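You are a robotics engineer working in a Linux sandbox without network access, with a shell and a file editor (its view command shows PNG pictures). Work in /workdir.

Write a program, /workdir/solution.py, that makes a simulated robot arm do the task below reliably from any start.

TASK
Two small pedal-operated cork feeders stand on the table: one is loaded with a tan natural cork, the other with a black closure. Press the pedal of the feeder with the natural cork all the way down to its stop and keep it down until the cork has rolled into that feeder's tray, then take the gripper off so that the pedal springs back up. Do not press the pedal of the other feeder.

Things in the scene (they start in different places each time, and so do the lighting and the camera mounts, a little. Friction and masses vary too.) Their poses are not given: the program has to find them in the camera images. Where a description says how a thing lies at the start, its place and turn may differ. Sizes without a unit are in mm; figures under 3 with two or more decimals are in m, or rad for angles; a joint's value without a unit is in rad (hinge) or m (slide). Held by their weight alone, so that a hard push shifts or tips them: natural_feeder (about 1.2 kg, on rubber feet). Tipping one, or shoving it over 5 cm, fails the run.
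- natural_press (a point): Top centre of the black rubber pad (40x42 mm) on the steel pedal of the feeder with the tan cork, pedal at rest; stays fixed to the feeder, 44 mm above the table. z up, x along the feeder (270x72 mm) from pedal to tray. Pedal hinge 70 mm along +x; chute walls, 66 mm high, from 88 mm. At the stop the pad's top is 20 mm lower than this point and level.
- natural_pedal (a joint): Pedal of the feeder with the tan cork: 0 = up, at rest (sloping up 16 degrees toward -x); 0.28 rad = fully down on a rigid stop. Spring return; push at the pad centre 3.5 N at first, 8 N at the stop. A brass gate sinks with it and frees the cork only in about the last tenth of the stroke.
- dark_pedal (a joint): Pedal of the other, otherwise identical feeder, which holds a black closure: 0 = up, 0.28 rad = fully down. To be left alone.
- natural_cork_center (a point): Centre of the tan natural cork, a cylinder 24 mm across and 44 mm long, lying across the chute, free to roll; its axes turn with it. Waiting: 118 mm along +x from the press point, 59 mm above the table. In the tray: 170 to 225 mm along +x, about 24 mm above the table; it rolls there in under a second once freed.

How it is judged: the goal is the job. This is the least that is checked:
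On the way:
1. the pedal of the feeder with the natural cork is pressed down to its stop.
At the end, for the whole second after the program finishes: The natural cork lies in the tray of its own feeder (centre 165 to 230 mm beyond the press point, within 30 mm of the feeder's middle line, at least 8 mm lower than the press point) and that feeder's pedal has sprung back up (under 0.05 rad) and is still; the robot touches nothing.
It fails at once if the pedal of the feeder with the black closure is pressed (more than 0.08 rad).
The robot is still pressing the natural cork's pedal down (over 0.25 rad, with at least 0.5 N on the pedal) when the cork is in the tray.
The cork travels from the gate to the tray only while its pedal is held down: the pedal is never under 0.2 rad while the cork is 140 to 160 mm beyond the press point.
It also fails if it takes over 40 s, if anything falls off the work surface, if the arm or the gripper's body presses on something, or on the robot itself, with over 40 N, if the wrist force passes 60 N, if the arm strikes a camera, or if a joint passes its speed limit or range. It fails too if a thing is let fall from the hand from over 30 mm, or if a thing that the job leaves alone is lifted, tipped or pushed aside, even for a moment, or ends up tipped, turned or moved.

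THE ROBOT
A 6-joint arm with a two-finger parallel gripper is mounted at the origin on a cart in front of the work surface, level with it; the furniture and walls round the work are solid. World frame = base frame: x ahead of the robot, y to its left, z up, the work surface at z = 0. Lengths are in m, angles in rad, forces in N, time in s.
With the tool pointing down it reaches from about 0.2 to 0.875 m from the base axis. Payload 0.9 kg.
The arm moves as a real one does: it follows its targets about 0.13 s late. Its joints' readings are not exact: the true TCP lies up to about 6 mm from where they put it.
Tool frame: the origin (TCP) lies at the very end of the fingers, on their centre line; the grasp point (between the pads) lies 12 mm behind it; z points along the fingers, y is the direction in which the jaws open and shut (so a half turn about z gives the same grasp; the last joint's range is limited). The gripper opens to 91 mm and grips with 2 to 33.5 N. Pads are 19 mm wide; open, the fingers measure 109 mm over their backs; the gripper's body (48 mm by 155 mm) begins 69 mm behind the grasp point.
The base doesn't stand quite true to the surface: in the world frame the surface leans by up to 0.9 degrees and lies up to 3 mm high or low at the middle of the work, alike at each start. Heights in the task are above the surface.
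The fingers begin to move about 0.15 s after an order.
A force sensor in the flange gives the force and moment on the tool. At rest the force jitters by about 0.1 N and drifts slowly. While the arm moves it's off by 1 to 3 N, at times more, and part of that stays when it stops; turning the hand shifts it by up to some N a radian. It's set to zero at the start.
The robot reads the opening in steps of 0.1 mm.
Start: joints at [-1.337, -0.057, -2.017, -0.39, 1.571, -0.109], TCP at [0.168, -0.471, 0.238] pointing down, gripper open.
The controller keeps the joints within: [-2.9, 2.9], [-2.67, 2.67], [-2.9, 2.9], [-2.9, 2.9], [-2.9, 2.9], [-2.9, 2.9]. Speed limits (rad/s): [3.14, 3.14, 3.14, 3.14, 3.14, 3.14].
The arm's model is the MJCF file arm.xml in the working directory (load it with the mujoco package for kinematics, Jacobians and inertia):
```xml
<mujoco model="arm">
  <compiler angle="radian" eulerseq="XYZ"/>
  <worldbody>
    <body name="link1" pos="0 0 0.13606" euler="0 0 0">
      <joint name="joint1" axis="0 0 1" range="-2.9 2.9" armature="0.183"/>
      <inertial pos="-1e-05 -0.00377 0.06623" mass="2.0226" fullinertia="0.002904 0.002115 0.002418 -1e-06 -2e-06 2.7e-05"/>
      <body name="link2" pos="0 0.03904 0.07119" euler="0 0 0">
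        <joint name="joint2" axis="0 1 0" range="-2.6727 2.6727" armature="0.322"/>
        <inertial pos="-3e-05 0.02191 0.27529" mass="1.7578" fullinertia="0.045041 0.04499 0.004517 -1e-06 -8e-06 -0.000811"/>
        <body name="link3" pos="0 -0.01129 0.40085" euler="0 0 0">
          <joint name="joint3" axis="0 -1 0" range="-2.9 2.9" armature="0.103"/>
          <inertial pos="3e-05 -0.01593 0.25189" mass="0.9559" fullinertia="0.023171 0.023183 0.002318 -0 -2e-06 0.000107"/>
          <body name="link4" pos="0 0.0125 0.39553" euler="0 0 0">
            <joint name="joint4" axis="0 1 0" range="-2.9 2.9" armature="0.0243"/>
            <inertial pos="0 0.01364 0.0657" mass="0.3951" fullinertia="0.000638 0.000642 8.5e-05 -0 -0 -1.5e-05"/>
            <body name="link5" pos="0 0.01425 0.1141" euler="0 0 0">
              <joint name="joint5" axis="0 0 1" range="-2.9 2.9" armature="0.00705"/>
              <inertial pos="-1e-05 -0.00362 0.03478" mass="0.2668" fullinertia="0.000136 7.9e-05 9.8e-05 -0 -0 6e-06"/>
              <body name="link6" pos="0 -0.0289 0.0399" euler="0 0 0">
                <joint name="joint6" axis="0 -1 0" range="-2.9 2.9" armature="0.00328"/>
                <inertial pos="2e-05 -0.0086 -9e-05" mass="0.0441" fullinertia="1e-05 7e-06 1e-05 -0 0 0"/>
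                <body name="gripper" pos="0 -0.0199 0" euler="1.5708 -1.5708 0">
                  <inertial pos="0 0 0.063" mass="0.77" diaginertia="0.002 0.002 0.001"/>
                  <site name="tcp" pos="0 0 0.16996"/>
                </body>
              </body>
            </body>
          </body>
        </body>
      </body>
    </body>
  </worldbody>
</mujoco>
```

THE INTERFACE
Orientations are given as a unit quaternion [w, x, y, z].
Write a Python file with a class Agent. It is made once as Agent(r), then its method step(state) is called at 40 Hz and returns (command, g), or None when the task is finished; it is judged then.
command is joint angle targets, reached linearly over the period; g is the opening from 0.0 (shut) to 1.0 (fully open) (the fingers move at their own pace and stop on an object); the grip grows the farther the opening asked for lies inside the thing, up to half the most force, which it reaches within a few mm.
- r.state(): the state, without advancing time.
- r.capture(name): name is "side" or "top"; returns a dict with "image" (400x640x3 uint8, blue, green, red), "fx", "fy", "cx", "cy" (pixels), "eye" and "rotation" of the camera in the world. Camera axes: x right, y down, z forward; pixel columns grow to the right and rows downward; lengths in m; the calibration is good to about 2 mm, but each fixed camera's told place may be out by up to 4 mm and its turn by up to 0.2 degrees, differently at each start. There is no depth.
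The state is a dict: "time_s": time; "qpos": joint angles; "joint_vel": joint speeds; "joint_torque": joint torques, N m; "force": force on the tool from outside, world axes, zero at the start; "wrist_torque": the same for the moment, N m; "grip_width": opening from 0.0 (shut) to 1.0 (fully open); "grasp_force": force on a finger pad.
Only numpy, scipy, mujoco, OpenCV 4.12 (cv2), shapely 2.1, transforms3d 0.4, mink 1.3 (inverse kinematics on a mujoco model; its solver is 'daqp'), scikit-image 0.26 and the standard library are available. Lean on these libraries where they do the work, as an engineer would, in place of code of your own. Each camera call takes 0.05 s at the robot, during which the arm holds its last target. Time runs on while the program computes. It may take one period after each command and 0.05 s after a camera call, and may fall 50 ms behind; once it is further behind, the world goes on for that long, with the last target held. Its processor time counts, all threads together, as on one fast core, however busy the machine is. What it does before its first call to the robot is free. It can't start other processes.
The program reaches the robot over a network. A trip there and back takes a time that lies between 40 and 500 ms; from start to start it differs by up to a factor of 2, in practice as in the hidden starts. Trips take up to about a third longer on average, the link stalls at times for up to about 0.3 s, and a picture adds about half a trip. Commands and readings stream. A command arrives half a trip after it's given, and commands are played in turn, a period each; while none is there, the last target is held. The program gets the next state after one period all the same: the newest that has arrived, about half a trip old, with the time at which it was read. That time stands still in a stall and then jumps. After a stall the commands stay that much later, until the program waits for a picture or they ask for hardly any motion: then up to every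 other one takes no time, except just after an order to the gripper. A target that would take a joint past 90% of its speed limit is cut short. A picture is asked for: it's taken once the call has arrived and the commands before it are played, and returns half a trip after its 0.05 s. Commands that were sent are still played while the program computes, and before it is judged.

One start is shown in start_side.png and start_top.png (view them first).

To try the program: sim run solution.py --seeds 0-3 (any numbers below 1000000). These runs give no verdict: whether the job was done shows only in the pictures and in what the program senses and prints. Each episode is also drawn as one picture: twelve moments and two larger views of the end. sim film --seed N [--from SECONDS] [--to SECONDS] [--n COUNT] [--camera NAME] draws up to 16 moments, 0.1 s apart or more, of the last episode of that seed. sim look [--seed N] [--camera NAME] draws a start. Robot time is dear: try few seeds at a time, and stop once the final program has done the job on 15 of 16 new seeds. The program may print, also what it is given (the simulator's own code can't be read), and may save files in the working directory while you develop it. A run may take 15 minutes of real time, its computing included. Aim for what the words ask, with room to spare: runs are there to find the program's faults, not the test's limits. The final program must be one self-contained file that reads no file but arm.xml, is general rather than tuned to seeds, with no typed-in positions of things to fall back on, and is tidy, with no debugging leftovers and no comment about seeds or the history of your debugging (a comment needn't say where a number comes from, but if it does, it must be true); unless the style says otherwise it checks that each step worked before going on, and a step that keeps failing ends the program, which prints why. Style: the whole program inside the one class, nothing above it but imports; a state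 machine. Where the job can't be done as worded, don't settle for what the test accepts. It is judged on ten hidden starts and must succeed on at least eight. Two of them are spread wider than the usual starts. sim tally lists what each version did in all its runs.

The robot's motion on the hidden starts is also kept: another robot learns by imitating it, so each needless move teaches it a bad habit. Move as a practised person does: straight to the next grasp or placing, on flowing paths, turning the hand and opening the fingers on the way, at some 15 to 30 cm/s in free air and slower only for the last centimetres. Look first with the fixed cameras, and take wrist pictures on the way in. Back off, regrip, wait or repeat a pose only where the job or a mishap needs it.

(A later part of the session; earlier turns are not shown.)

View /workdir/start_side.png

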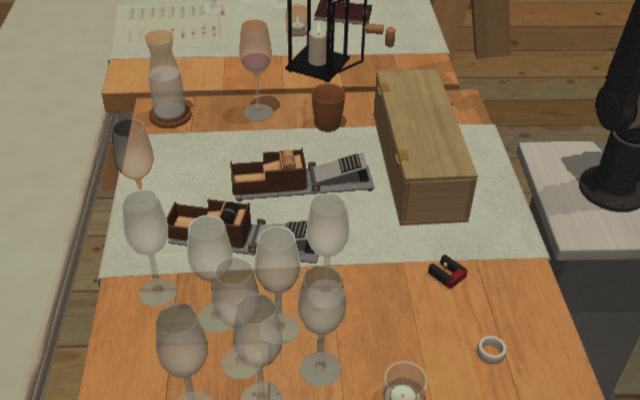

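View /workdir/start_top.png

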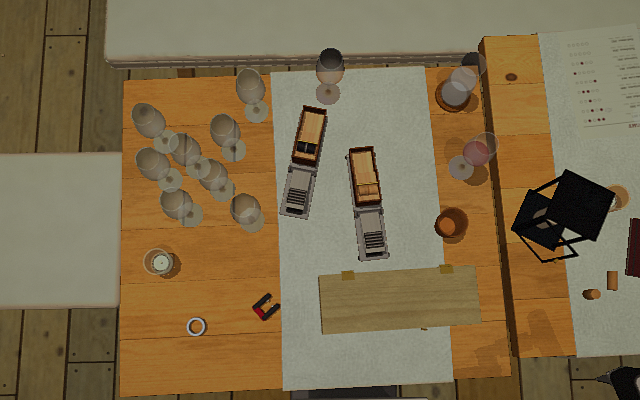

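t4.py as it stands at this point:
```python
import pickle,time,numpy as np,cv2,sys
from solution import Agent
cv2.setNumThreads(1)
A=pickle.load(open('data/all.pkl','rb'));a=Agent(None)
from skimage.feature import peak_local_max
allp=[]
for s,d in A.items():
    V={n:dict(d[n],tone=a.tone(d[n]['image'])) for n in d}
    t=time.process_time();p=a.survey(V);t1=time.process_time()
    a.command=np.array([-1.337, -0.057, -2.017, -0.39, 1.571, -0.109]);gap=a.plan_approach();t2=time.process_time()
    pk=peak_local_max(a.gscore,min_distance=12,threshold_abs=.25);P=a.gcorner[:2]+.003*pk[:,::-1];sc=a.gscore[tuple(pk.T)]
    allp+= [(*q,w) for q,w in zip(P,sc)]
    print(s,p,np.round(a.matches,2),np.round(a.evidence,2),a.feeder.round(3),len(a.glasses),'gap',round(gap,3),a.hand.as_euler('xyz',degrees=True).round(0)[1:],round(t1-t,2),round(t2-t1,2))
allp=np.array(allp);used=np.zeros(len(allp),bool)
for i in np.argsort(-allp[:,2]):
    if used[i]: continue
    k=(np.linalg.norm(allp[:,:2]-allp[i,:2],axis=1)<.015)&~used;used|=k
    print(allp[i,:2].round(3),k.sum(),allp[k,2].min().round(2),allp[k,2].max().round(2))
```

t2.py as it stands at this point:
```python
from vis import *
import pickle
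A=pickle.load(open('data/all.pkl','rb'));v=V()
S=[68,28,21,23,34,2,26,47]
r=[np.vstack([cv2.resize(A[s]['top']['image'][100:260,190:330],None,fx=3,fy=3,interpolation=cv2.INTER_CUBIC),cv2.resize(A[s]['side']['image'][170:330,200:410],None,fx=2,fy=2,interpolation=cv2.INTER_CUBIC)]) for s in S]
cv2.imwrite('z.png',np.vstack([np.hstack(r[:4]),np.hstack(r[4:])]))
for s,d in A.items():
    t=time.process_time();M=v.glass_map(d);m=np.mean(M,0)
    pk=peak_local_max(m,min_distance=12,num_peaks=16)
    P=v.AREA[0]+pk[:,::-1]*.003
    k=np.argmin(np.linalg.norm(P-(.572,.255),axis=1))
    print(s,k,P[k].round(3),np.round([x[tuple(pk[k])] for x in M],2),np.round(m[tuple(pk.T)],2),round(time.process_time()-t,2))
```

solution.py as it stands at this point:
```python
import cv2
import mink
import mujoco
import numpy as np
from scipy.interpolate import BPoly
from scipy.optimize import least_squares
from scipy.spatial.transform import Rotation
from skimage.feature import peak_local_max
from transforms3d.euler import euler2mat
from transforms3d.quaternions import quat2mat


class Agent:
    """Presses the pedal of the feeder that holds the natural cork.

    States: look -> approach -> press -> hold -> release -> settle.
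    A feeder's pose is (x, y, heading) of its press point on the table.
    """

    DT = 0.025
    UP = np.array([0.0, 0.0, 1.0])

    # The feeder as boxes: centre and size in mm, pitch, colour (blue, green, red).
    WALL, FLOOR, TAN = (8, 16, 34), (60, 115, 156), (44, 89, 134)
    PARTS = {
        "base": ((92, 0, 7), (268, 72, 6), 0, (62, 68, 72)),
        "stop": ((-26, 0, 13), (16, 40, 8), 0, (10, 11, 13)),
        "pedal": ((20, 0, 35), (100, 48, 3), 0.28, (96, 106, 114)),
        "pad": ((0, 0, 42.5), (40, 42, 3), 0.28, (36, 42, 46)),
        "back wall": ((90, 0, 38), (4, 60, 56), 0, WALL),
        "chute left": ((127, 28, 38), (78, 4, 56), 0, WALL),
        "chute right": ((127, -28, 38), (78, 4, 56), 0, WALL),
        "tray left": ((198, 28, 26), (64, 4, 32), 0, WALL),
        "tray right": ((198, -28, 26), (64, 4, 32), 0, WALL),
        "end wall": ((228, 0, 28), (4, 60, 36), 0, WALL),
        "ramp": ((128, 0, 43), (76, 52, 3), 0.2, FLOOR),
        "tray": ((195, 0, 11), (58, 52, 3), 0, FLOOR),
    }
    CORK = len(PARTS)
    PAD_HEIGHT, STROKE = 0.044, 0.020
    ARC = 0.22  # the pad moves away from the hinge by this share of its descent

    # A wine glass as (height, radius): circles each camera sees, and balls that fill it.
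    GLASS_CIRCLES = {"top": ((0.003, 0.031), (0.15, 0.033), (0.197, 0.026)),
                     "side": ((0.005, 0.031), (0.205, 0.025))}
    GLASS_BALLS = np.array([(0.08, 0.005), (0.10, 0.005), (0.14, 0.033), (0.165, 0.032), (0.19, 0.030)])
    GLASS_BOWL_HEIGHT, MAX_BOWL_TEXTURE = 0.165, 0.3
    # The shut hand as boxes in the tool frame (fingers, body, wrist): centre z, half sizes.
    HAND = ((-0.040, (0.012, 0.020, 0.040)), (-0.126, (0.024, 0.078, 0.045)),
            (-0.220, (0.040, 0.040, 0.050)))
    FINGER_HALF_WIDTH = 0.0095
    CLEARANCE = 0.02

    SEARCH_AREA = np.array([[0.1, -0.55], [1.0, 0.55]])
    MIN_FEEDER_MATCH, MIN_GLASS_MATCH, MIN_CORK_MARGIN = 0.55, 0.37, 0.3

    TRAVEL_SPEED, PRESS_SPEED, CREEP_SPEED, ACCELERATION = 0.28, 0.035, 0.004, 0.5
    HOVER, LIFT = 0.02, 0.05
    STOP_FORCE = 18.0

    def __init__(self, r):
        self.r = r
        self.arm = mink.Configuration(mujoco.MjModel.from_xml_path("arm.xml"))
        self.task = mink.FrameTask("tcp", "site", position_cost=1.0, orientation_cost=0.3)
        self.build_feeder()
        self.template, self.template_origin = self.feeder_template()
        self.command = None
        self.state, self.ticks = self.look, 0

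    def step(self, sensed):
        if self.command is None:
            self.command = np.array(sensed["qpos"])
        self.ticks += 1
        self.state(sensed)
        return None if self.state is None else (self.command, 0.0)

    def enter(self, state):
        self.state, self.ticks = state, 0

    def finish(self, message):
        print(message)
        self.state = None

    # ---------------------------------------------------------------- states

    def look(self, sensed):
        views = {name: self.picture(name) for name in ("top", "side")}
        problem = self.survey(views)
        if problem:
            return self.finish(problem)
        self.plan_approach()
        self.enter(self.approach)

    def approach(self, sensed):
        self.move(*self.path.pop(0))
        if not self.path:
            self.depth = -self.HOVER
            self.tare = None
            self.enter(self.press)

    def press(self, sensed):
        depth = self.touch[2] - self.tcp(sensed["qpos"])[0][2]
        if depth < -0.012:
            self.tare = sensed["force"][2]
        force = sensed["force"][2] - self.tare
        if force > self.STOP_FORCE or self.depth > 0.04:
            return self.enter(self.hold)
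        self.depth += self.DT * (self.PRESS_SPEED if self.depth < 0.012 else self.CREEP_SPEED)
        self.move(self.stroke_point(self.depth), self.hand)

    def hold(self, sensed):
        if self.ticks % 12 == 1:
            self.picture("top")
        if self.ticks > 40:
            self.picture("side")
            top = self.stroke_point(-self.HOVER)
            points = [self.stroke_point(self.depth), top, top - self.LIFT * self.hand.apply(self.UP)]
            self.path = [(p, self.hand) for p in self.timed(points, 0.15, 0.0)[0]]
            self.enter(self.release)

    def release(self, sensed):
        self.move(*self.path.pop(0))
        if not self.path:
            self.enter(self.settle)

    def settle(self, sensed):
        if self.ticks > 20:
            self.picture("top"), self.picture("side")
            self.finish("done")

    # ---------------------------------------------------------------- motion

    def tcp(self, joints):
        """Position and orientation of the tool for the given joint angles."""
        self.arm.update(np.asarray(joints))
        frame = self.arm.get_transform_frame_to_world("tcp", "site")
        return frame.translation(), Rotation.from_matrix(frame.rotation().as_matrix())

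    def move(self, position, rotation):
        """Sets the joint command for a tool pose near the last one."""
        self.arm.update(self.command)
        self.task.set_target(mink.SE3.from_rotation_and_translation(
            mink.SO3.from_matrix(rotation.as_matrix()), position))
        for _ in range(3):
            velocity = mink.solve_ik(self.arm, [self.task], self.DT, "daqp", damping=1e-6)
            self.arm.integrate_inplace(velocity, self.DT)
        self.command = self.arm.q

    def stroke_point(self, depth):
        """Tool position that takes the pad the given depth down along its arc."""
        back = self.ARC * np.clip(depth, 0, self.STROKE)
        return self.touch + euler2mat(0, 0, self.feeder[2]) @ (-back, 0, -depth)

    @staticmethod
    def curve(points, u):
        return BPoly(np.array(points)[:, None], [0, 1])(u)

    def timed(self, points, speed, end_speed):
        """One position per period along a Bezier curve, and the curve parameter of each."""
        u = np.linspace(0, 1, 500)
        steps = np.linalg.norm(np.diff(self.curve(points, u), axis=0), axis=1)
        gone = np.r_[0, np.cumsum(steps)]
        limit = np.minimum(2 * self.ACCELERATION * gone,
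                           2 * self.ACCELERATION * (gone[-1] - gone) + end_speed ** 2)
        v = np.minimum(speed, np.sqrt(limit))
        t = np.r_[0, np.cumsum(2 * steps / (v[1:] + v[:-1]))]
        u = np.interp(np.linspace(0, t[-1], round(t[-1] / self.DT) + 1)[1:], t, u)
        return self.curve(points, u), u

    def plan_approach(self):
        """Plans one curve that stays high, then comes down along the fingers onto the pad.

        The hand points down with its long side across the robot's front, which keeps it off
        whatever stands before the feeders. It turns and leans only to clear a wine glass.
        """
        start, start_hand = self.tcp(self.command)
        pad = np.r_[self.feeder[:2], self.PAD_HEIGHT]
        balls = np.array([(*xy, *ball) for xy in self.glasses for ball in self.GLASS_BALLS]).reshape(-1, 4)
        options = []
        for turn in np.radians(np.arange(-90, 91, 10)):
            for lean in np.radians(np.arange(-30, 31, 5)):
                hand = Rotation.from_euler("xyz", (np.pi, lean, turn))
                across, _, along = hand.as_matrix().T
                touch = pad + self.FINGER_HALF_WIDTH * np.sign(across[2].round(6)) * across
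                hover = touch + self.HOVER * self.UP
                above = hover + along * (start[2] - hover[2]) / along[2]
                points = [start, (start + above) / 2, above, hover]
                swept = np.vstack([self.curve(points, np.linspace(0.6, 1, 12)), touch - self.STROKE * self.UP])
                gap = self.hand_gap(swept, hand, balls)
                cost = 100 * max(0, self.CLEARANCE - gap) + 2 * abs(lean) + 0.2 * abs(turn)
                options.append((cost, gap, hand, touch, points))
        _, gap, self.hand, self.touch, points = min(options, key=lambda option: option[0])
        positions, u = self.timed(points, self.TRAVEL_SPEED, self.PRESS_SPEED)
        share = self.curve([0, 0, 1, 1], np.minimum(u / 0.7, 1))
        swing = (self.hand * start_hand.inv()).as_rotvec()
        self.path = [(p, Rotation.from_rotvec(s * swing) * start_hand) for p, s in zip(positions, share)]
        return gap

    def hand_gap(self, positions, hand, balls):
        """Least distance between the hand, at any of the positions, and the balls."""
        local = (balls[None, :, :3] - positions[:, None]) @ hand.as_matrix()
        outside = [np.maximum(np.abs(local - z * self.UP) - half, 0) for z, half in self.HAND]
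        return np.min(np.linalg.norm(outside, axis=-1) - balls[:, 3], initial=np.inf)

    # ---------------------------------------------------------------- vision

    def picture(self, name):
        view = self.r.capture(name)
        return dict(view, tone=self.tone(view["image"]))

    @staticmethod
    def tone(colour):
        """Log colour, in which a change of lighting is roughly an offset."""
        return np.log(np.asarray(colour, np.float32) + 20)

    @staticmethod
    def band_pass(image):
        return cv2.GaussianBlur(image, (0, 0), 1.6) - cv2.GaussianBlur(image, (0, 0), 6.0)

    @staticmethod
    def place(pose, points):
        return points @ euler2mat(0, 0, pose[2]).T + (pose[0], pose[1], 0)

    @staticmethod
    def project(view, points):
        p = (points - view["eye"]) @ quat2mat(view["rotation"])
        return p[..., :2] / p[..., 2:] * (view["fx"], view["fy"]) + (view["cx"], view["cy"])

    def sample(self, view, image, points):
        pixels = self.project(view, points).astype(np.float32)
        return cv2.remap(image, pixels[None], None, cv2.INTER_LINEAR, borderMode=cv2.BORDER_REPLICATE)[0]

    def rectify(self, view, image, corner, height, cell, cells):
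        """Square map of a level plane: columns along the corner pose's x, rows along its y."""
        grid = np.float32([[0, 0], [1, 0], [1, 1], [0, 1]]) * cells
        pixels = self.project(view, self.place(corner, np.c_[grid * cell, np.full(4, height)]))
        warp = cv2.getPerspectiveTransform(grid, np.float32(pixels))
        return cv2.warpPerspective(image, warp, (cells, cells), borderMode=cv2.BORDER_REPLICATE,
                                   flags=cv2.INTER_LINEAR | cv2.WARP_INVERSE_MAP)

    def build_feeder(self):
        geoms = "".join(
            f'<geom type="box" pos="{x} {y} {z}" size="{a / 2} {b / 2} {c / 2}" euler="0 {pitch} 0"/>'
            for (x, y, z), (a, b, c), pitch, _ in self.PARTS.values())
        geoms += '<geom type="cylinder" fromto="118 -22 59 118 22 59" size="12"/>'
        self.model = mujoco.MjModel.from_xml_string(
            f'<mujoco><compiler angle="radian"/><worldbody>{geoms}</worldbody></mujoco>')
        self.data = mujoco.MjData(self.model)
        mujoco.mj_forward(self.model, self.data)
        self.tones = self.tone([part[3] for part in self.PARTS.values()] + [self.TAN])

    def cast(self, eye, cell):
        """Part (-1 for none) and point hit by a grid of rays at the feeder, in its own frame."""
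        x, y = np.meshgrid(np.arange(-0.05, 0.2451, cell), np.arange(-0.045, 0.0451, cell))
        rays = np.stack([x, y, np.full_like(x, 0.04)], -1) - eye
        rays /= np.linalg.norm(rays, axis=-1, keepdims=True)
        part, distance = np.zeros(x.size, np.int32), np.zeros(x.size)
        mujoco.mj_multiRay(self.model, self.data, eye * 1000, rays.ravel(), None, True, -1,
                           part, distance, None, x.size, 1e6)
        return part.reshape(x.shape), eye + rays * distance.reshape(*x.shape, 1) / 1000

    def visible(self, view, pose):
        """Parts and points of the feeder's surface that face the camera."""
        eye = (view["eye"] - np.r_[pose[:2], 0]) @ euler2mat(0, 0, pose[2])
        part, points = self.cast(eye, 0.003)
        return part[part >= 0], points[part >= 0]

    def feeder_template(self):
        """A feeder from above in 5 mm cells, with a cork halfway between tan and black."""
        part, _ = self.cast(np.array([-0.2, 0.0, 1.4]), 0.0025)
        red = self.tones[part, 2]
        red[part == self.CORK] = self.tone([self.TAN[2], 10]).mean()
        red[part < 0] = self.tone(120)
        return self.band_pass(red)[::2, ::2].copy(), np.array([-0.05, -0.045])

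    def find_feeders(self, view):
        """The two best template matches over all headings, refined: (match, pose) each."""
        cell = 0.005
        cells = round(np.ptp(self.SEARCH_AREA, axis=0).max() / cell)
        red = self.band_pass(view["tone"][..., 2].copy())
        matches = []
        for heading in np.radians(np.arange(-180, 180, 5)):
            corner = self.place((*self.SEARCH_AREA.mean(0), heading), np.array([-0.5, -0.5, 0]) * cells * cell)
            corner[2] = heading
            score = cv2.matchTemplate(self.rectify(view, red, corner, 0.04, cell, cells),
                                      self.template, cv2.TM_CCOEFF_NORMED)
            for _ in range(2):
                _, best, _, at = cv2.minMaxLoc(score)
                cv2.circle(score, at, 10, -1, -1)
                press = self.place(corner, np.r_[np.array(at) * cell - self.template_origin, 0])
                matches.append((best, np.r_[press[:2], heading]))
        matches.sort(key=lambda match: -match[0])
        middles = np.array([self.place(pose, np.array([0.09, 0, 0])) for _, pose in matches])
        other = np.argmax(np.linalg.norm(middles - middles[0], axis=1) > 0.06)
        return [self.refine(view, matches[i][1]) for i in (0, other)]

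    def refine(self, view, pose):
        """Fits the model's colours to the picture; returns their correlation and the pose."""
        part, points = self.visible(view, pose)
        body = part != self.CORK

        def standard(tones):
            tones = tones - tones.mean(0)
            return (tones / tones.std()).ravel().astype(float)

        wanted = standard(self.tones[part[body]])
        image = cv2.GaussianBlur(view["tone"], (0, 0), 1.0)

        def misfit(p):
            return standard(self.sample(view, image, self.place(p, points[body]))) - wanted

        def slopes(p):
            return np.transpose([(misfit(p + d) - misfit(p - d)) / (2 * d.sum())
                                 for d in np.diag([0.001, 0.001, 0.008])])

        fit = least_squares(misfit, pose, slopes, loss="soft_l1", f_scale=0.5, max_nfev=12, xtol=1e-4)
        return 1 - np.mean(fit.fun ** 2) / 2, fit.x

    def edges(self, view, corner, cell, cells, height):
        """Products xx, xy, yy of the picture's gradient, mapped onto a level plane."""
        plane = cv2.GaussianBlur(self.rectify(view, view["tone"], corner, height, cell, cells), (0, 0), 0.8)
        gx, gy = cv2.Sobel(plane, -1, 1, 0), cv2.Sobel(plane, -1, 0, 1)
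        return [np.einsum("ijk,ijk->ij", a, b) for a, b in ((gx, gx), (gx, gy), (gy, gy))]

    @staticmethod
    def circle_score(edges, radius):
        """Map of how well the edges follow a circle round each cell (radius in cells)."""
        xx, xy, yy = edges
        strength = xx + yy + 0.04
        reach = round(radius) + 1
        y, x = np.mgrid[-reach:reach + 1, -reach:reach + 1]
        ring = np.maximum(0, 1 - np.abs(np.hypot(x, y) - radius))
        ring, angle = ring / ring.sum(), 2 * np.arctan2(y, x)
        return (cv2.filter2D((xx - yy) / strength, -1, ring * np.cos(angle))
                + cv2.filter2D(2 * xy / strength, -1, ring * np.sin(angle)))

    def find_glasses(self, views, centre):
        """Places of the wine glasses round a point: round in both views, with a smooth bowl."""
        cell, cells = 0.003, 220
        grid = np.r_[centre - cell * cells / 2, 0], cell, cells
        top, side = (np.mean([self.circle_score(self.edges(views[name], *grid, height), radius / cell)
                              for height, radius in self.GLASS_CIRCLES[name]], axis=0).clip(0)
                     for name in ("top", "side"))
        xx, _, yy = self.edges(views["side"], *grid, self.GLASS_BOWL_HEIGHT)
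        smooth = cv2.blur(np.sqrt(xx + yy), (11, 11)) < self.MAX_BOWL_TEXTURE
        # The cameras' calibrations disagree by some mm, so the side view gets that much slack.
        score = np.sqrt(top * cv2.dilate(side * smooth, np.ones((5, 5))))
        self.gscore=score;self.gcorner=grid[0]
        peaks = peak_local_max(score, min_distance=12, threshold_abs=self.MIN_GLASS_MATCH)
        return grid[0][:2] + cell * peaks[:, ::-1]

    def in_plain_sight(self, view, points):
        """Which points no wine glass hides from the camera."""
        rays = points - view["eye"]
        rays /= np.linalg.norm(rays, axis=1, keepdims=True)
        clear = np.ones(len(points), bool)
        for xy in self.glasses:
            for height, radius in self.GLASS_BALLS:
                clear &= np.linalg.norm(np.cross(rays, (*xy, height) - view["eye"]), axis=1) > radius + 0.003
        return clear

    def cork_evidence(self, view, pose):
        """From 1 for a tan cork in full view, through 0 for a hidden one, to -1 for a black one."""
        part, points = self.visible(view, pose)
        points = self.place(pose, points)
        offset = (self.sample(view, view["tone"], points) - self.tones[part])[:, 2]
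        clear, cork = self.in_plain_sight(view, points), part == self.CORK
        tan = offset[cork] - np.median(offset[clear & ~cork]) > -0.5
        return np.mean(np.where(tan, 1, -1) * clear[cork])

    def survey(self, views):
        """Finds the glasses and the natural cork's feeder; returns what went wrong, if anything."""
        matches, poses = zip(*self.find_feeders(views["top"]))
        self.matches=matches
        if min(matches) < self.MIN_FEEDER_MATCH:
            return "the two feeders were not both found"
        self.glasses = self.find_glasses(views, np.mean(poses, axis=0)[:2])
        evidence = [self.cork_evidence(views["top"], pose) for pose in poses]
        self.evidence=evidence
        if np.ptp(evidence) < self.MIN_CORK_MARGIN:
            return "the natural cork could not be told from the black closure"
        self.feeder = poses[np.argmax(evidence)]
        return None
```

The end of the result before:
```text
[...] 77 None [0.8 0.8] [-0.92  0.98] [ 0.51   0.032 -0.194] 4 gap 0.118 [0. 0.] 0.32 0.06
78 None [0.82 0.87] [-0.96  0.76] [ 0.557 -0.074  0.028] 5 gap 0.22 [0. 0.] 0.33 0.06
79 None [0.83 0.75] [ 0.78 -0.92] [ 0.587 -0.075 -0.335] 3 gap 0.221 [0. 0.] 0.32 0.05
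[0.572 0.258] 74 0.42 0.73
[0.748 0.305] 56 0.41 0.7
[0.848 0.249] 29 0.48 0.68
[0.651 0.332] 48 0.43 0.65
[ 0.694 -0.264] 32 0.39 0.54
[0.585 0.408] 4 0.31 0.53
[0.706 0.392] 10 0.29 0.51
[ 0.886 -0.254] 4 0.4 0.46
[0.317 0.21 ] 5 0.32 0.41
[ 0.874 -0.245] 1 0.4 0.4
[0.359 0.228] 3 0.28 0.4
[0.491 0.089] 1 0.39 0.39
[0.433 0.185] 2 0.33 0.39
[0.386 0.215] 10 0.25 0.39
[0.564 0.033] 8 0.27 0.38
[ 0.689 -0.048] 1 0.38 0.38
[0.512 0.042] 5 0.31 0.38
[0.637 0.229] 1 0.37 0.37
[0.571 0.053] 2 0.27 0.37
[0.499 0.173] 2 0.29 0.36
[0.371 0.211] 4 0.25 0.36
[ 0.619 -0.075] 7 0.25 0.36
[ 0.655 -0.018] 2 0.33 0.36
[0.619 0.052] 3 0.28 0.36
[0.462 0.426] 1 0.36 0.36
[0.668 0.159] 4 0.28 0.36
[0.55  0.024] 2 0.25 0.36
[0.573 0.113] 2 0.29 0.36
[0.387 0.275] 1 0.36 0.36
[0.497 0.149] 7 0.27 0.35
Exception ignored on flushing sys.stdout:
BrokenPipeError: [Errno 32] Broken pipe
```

```bash
cd /workdir; cat > t7.py <<'E'
import pickle,time,numpy as np,cv2,shapely
from solution import Agent
from skimage.feature import peak_local_max
from scipy.optimize import minimize
A=pickle.load(open('data/all.pkl','rb'));a=Agent(None)
true=np.array([[.572,.256],[.748,.305],[.847,.247],[.651,.332],[.697,-.268],[.705,.39],[.9,.06],[.585,.408],[.68,.46],[.78,.47]])
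def edges(im):
    p=cv2.GaussianBlur(im,(0,0),.8);gx,gy=cv2.Sobel(p,-1,1,0),cv2.Sobel(p,-1,0,1)
    xx,xy,yy=[np.einsum('ijk,ijk->ij',u,v) for u,v in((gx,gx),(gx,gy),(gy,gy))]
    return ((xx-yy)+2j*xy)/(xx+yy+.04)
def sil(view,E,xy,prof,sl=5):
    t=np.linspace(0,2*np.pi,24)
    P=np.concatenate([np.c_[xy[0]+r*np.cos(t),xy[1]+r*np.sin(t),0*t+z] for z,r in prof])
    ring=shapely.MultiPoint(a.project(view,P)).convex_hull.exterior
    q=shapely.get_coordinates(ring.interpolate(np.linspace(0,1,80,endpoint=False),normalized=True))
    tang=(np.roll(q,1,0)-np.roll(q,-1,0))@(1,1j);w=-np.conj(tang/abs(tang))**2
    sh=np.mgrid[-sl:sl+1,-sl:sl+1].reshape(2,-1).T
    ij=np.clip(np.round(q+sh[:,None]).astype(int),0,(639,399))
    return (E[ij[...,1],ij[...,0]]*w).real.mean(1).max()
Es={s:edges(a.tone(d['side']['image'])) for s,d in A.items()}
zs=[.112,.12,.133,.15,.175,.205]
f=lambda r:-np.mean([sil(A[s]['side'],Es[s],true[0],list(zip(zs,r)),2) for s in range(0,12)])
r=minimize(f,[.012,.023,.03,.033,.031,.025],method='Powell',bounds=[(.005,.018),(.016,.028),(.025,.034),(.03,.036),(.027,.034),(.023,.028)],options=dict(maxfev=300,xtol=1e-3));print(r.x,r.fun)
prof=list(zip(zs,r.x.round(3)))
rows=[];cell,cells=.003,220;corner=np.array([.25,-.3,0])
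for s,d in A.items():
    V={n:dict(d[n],tone=a.tone(d[n]['image'])) for n in d}
    top=np.mean([a.circle_score(a.edges(V['top'],corner,cell,cells,z),r/cell) for z,r in a.GLASS_CIRCLES['top']],0)
    for pk in peak_local_max(top,min_distance=8,threshold_abs=.22):
        P=corner[:2]+cell*pk[::-1];dd=np.linalg.norm(true-P,axis=1)
        rows.append((s,*P,dd.argmin() if dd.min()<.015 else -1,top[tuple(pk)],sil(V['side'],Es[s],P,prof)))
R=np.array(rows);np.set_printoptions(suppress=True,precision=3,linewidth=150);print(len(R)/80)
for i in (0,1,3,4):
  k=R[:,3]==i;print(k.sum());print(R[k][np.argsort(R[k,5])[:4]],R[k,4].min())
k=R[:,3]==-1;print(R[k][np.argsort(-R[k,5])[:20]])
E
python t7.py
```

```text
[0.01055166 0.0229245  0.03089564 0.03332344 0.03056032 0.0255765 ] -0.7802093225566837
30.5125
80
[[76.     0.571  0.258  0.     0.671  0.647]
 [49.     0.565  0.258  0.     0.644  0.657]
 [69.     0.571  0.255  0.     0.674  0.668]
 [41.     0.568  0.255  0.     0.649  0.674]] 0.3459392786026001
80
[[76.     0.748  0.303  1.     0.625  0.524]
 [52.     0.748  0.303  1.     0.64   0.564]
 [18.     0.748  0.303  1.     0.617  0.566]
 [11.     0.748  0.303  1.     0.65   0.609]] 0.5567582249641418
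77
[[22.     0.649  0.333  3.     0.38   0.605]
 [64.     0.649  0.333  3.     0.386  0.617]
 [23.     0.649  0.333  3.     0.376  0.646]
 [ 2.     0.649  0.333  3.     0.368  0.65 ]] 0.3683732748031616
80
[[76.     0.7   -0.264  4.     0.547  0.728]
 [56.     0.7   -0.264  4.     0.496  0.758]
 [45.     0.7   -0.264  4.     0.499  0.768]
 [25.     0.697 -0.264  4.     0.534  0.772]] 0.457404762506485
[[29.     0.868 -0.12  -1.     0.233  0.669]
 [50.     0.586 -0.075 -1.     0.366  0.654]
 [37.     0.601 -0.057 -1.     0.268  0.63 ]
 [78.     0.568 -0.051 -1.     0.239  0.61 ]
 [38.     0.532 -0.105 -1.     0.308  0.58 ]
 [69.     0.85  -0.123 -1.     0.244  0.565]
 [57.     0.517 -0.255 -1.     0.334  0.548]
 [68.     0.496 -0.258 -1.     0.398  0.545]
 [72.     0.571 -0.075 -1.     0.372  0.524]
 [53.     0.583 -0.066 -1.     0.277  0.505]
 [14.     0.592 -0.069 -1.     0.302  0.501]
 [67.     0.595 -0.117 -1.     0.347  0.494]
 [61.     0.583 -0.036 -1.     0.288  0.49 ]
 [32.     0.565 -0.075 -1.     0.235  0.488]
 [49.     0.523 -0.255 -1.     0.298  0.471]
 [12.     0.592 -0.066 -1.     0.366  0.471]
 [57.     0.535 -0.081 -1.     0.305  0.47 ]
 [45.     0.58  -0.075 -1.     0.299  0.47 ]
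 [21.     0.544 -0.051 -1.     0.329  0.461]
 [63.     0.502 -0.021 -1.     0.362  0.46 ]]
```

```bash
cd /workdir; cat > t8.py <<'E'
exec(open('t7.py').read().split('zs=')[0])
prof=list(zip([.112,.12,.133,.15,.175,.205],[.011,.023,.031,.033,.031,.0255]))
rows=[];cell,cells=.003,220;corner=np.array([.25,-.3,0])
for s,d in A.items():
    V={n:dict(d[n],tone=a.tone(d[n]['image'])) for n in d};Et=edges(V['top']['tone'])
    top=np.mean([a.circle_score(a.edges(V['top'],corner,cell,cells,z),r/cell) for z,r in a.GLASS_CIRCLES['top']],0)
    for pk in peak_local_max(top,min_distance=8,threshold_abs=.22):
        P=corner[:2]+cell*pk[::-1];dd=np.linalg.norm(true-P,axis=1)
        g=np.mgrid[-.018:.019:.003,-.018:.019:.003].reshape(2,-1).T
        dark=[a.sample(V[n],V[n]['tone'],np.c_[g+P,np.full(len(g),.165)]).std(0).mean() for n in ('top','side')]
        rows.append((s,*P,dd.argmin() if dd.min()<.015 else -1,top[tuple(pk)],sil(V['side'],Es[s],P,prof),sil(V['top'],Et,P,prof,1),*dark))
R=np.array(rows);np.set_printoptions(suppress=True,precision=3,linewidth=150);print(len(R)/80)
f=np.minimum(R[:,5],R[:,6]);R=np.c_[R,f]
for i in (0,1,3,4):
  k=R[:,3]==i;print(k.sum());print(R[k][np.argsort(f[k])[:4]],R[k].max(0))
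k=R[:,3]==-1;print(R[k][np.argsort(-f[k])[:20]])
E
python t8.py
```

```text
30.5125
80
[[42.     0.571  0.258  0.     0.613  0.803  0.621  0.153  0.045  0.621]
 [34.     0.565  0.258  0.     0.346  0.78   0.628  0.136  0.04   0.628]
 [76.     0.571  0.258  0.     0.671  0.648  0.801  0.159  0.029  0.648]
 [49.     0.565  0.258  0.     0.644  0.655  0.804  0.108  0.037  0.655]] [79.     0.571  0.258  0.     0.708  0.875  0.839  0.19   0.063  0.838]
80
[[52.     0.748  0.303  1.     0.64   0.565  0.794  0.086  0.028  0.565]
 [76.     0.748  0.303  1.     0.625  0.573  0.785  0.087  0.031  0.573]
 [18.     0.748  0.303  1.     0.617  0.598  0.762  0.086  0.041  0.598]
 [11.     0.748  0.303  1.     0.65   0.61   0.757  0.097  0.037  0.61 ]] [79.     0.751  0.306  1.     0.685  0.824  0.817  0.121  0.057  0.796]
77
[[59.     0.649  0.333  3.     0.403  0.774  0.486  0.078  0.053  0.486]
 [63.     0.649  0.333  3.     0.433  0.743  0.508  0.109  0.051  0.508]
 [55.     0.646  0.333  3.     0.387  0.857  0.51   0.116  0.05   0.51 ]
 [31.     0.649  0.333  3.     0.394  0.798  0.51   0.139  0.04   0.51 ]] [79.     0.652  0.333  3.     0.472  0.867  0.673  0.139  0.082  0.673]
80
[[ 7.     0.697 -0.261  4.     0.513  0.846  0.661  0.119  0.039  0.661]
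 [23.     0.7   -0.264  4.     0.508  0.762  0.667  0.103  0.044  0.667]
 [52.     0.7   -0.264  4.     0.525  0.757  0.67   0.106  0.039  0.67 ]
 [31.     0.694 -0.261  4.     0.505  0.854  0.677  0.122  0.038  0.677]] [79.     0.7   -0.261  4.     0.561  0.863  0.832  0.146  0.059  0.806]
[[78.     0.568 -0.051 -1.     0.239  0.612  0.544  0.301  0.252  0.544]
 [37.     0.601 -0.057 -1.     0.268  0.612  0.54   0.181  0.121  0.54 ]
 [53.     0.583 -0.066 -1.     0.277  0.527  0.591  0.478  0.112  0.527]
 [14.     0.592 -0.069 -1.     0.302  0.508  0.558  0.463  0.053  0.508]
 [61.     0.583 -0.036 -1.     0.288  0.505  0.52   0.151  0.027  0.505]
 [38.     0.532 -0.105 -1.     0.308  0.571  0.498  0.363  0.124  0.498]
 [50.     0.586 -0.075 -1.     0.366  0.653  0.492  0.505  0.061  0.492]
 [67.     0.595 -0.117 -1.     0.347  0.488  0.591  0.506  0.065  0.488]
 [45.     0.58  -0.075 -1.     0.299  0.483  0.559  0.485  0.102  0.483]
 [57.     0.535 -0.081 -1.     0.305  0.476  0.49   0.463  0.085  0.476]
 [21.     0.544 -0.051 -1.     0.329  0.466  0.542  0.37   0.054  0.466]
 [72.     0.571 -0.075 -1.     0.372  0.529  0.449  0.252  0.028  0.449]
 [23.     0.496 -0.075 -1.     0.287  0.44   0.552  0.457  0.035  0.44 ]
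 [23.     0.601 -0.069 -1.     0.291  0.432  0.6    0.475  0.03   0.432]
 [19.     0.502 -0.234 -1.     0.453  0.427  0.935  0.32   0.545  0.427]
 [46.     0.508 -0.234 -1.     0.372  0.427  0.813  0.2    0.453  0.427]
 [12.     0.592 -0.066 -1.     0.366  0.471  0.417  0.143  0.196  0.417]
 [79.     0.553 -0.054 -1.     0.438  0.417  0.479  0.237  0.125  0.417]
 [27.     0.505 -0.234 -1.     0.552  0.41   0.678  0.217  0.553  0.41 ]
 [70.     0.529 -0.069 -1.     0.3    0.396  0.55   0.177  0.087  0.396]]
```

```bash
cd /workdir; python - <<'E'
s=open('solution.py').read()
a=s.index('    def edges');b=s.index('    def in_plain_sight')
s=s[:a]+'''    @staticmethod
    def edges(image):
        """Edge normals as complex numbers of doubled angle, of length near 1 on a clear edge."""
        image = cv2.GaussianBlur(image, (0, 0), 0.8)
        gx, gy = cv2.Sobel(image, -1, 1, 0), cv2.Sobel(image, -1, 0, 1)
        xx, xy, yy = (np.einsum("ijk,ijk->ij", a, b) for a, b in ((gx, gx), (gx, gy), (gy, gy)))
        return (xx - yy + 2j * xy) / (xx + yy + 0.04)

    @staticmethod
    def circle_match(edges, radius):
        """Map of how well the edges follow a circle round each cell (radius in cells)."""
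        reach = round(radius) + 1
        y, x = np.mgrid[-reach:reach + 1, -reach:reach + 1]
        ring = np.maximum(0, 1 - np.abs(np.hypot(x, y) - radius))
        kernel = ring / ring.sum() * np.exp(2j * np.arctan2(y, x))
        return cv2.filter2D(edges.real, -1, kernel.real) + cv2.filter2D(edges.imag, -1, kernel.imag)

    def bowl_match(self, view, edges, xy, slack):
        """How well the edges follow the outline of a glass's bowl, within some pixels' slack."""
        turn = np.linspace(0, 2 * np.pi, 24)
        bowl = np.vstack([np.c_[xy + radius * np.c_[np.cos(turn), np.sin(turn)], np.full(24, height)]
                          for height, radius in self.GLASS_BOWL])
        hull = shapely.multipoints(self.project(view, bowl)).convex_hull.exterior
        outline = shapely.get_coordinates(hull.interpolate(np.arange(80) / 80, normalized=True))
        normal = (np.roll(outline, 1, 0) - np.roll(outline, -1, 0)) @ (1j, -1)
        shifts = np.mgrid[-slack:slack + 1, -slack:slack + 1].reshape(2, -1).T
        pixels = np.round(outline + shifts[:, None]).astype(int).clip(0, np.array(edges.shape[::-1]) - 1)
        found = edges[pixels[..., 1], pixels[..., 0]]
        return (found * np.exp(-2j * np.angle(normal))).real.mean(1).max()

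    def find_glasses(self, views, centre):
        """Places of the wine glasses round a point: circles from above, a bowl in both views."""
        cell, cells = 0.003, 220
        corner, top = np.r_[centre - cell * cells / 2, 0], views["top"]
        circles = np.mean([
            self.circle_match(self.edges(self.rectify(top, top["tone"], corner, height, cell, cells)), radius / cell)
            for height, radius in self.GLASS_CIRCLES], axis=0)
        peaks = peak_local_max(circles, min_distance=8, threshold_abs=self.MIN_CIRCLE_MATCH)
        places = corner[:2] + cell * peaks[:, ::-1]
        # The cameras' calibrations disagree by some mm, so the side view gets more slack.
        for name, slack in (("top", 1), ("side", 6)):
            edges = self.edges(views[name]["tone"])
            places = [xy for xy in places if self.bowl_match(views[name], edges, xy, slack) > self.MIN_BOWL_MATCH]
        return places

'''+s[b:]
a=s.index('    # A wine glass as');b=s.index('    # The shut hand')
s=s[:a]+'''    # A wine glass as (height, radius): circles seen from above, the bowl, and balls that fill it.
    GLASS_CIRCLES = ((0.003, 0.031), (0.15, 0.033), (0.197, 0.026))
    GLASS_BOWL = ((0.112, 0.011), (0.12, 0.023), (0.133, 0.031), (0.15, 0.033), (0.175, 0.031), (0.205, 0.0255))
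    GLASS_BALLS = ((0.08, 0.005), (0.10, 0.005), (0.143, 0.033), (0.165, 0.032), (0.19, 0.030))
'''+s[b:]
s=s.replace('MIN_FEEDER_MATCH, MIN_GLASS_MATCH, MIN_CORK_MARGIN = 0.55, 0.37, 0.3','MIN_FEEDER_MATCH, MIN_CIRCLE_MATCH, MIN_BOWL_MATCH, MIN_CORK_MARGIN = 0.52, 0.28, 0.55, 0.3')
s=s.replace('import numpy as np\n','import numpy as np\nimport shapely\n')
open('solution.py','w').write(s)
E
cat > t4.py <<'E'
import pickle,time,numpy as np,cv2,sys
from solution import Agent
cv2.setNumThreads(1)
A=pickle.load(open('data/all.pkl','rb'));a=Agent(None)
allp=[]
for s,d in A.items():
    V={n:dict(d[n],tone=a.tone(d[n]['image'])) for n in d}
    t=time.process_time();p=a.survey(V);t1=time.process_time()
    a.command=np.array([-1.337, -0.057, -2.017, -0.39, 1.571, -0.109]);gap=a.plan_approach();t2=time.process_time()
    allp+=list(a.glasses);e=a.hand.as_euler('xyz',degrees=True).round(0)[1:]
    if p or e.any() or np.ptp(a.evidence)<1.2: print(s,p,np.round(a.matches,2),np.round(a.evidence,2),a.feeder.round(3),len(a.glasses),'gap',round(gap,3),e,round(t1-t,2),round(t2-t1,2))
allp=np.array(allp);used=np.zeros(len(allp),bool)
for i in range(len(allp)):
    if used[i]: continue
    k=(np.linalg.norm(allp[:,:2]-allp[i,:2],axis=1)<.015)&~used;used|=k
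    print(allp[i,:2].round(3),k.sum())
E
OMP_NUM_THREADS=1 python t4.py
cat > mkdev.py <<'E'
src=open('solution.py').read()
src+='''

import pickle as _p, time as _t
_Base = Agent
class Agent(_Base):
    def __init__(s, r):
        super().__init__(r); s._log=[]; s._pics=[]
    def picture(s, name):
        v=super().picture(name); s._pics.append((name,len(s._log),{k:x for k,x in v.items() if k!='tone'})); return v
    def step(s, st):
        name=s.state.__name__
        out=super().step(st)
        s._log.append((name,st,s.command.copy()))
        if out is None:
            info={k:getattr(s,k,None) for k in ('feeder','glasses','touch','hand','evidence','matches')}
            tag='%.4f'%s._pics[0][2]['eye'][0]+'_%d'%(_t.time()*1000)
            print('log',tag,np.round(info['feeder'],3) if info['feeder'] is not None else None, info['hand'].as_euler('xyz',degrees=True).round(0)[1:] if info['hand'] is not None else None)
            _p.dump((s._log,s._pics,info),open('data/run_%s.pkl'%tag,'wb'))
        return out
'''
open('dev.py','w').write(src)
E
python mkdev.py; sim run dev.py --seeds 1 --film
```

```text
0 None [0.82 0.82] [-0.91  0.72] [ 0.533  0.146 -0.347] 5 gap 0.027 [ 0. 30.] 0.73 0.11
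2 None [0.79 0.84] [-0.84  0.9 ] [ 0.544  0.215 -0.32 ] 5 gap 0.02 [-30.  40.] 0.58 0.1
15 None [0.84 0.84] [-0.94  0.58] [ 0.565  0.147 -0.33 ] 3 gap 0.025 [  0. -50.] 0.83 0.11
21 None [0.82 0.83] [-0.88  0.73] [ 0.51   0.25  -0.307] 3 gap 0.024 [-20.   0.] 0.75 0.12
23 None [0.77 0.69] [-0.92  0.44] [ 0.483  0.264 -0.303] 3 gap 0.023 [-5.  0.] 0.69 0.11
26 None [0.81 0.84] [-0.87  0.91] [ 0.56   0.201 -0.032] 3 gap 0.021 [-20.  70.] 0.85 0.12
28 None [0.87 0.83] [-0.92  0.7 ] [ 0.518  0.259 -0.338] 3 gap 0.023 [-30.   0.] 0.68 0.09
34 None [0.82 0.78] [-0.92  0.28] [ 0.486  0.251 -0.057] 4 gap 0.029 [-10.   0.] 0.59 0.09
36 None [0.84 0.83] [-0.98  0.73] [ 0.496  0.177 -0.17 ] 3 gap 0.022 [ 0. 10.] 0.6 0.09
38 None [0.83 0.84] [-0.98  0.76] [ 0.537  0.216 -0.077] 5 gap 0.02 [-25.  30.] 0.61 0.13
42 None [0.8  0.81] [-0.83  0.63] [ 0.512  0.154 -0.04 ] 3 gap 0.03 [ 0. 20.] 0.66 0.11
47 None [0.83 0.86] [-0.9   0.84] [ 0.568  0.195 -0.31 ] 3 gap 0.022 [ 20. -70.] 0.38 0.06
56 None [0.81 0.81] [-0.79  0.98] [ 0.499  0.157 -0.022] 3 gap 0.029 [ 0. 10.] 0.5 0.11
57 None [0.83 0.85] [-0.97  0.92] [ 0.499  0.234 -0.202] 3 gap 0.021 [-10.  10.] 0.51 0.06
68 None [0.69 0.76] [-0.96  0.47] [ 0.539  0.259 -0.077] 5 gap 0.008 [-30.   0.] 0.35 0.08
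71 None [0.78 0.82] [-0.97  0.7 ] [ 0.502  0.214 -0.067] 3 gap 0.023 [-10.  10.] 0.41 0.06
[0.567 0.256] 74
[0.75  0.304] 61
[ 0.699 -0.263] 38
[0.846 0.247] 38
[0.648 0.334] 37
[0.584 0.405] 11
[0.899 0.064] 2
seed 1: ran (12.81 s, 0.23 s of it while the program computed)
  peaks (forces smoothed over 0.04 s; joint_speed as a share of its limit): {'wrist_N': 27.4, 'joint_speed': 0.2}
  printed:
    done
    log 0.3429_1799216920219 [ 0.568 -0.03   0.082] [0. 0.]
seed 1 drawn, picture: /workdir/pics/film_5_1.png
1 run
```

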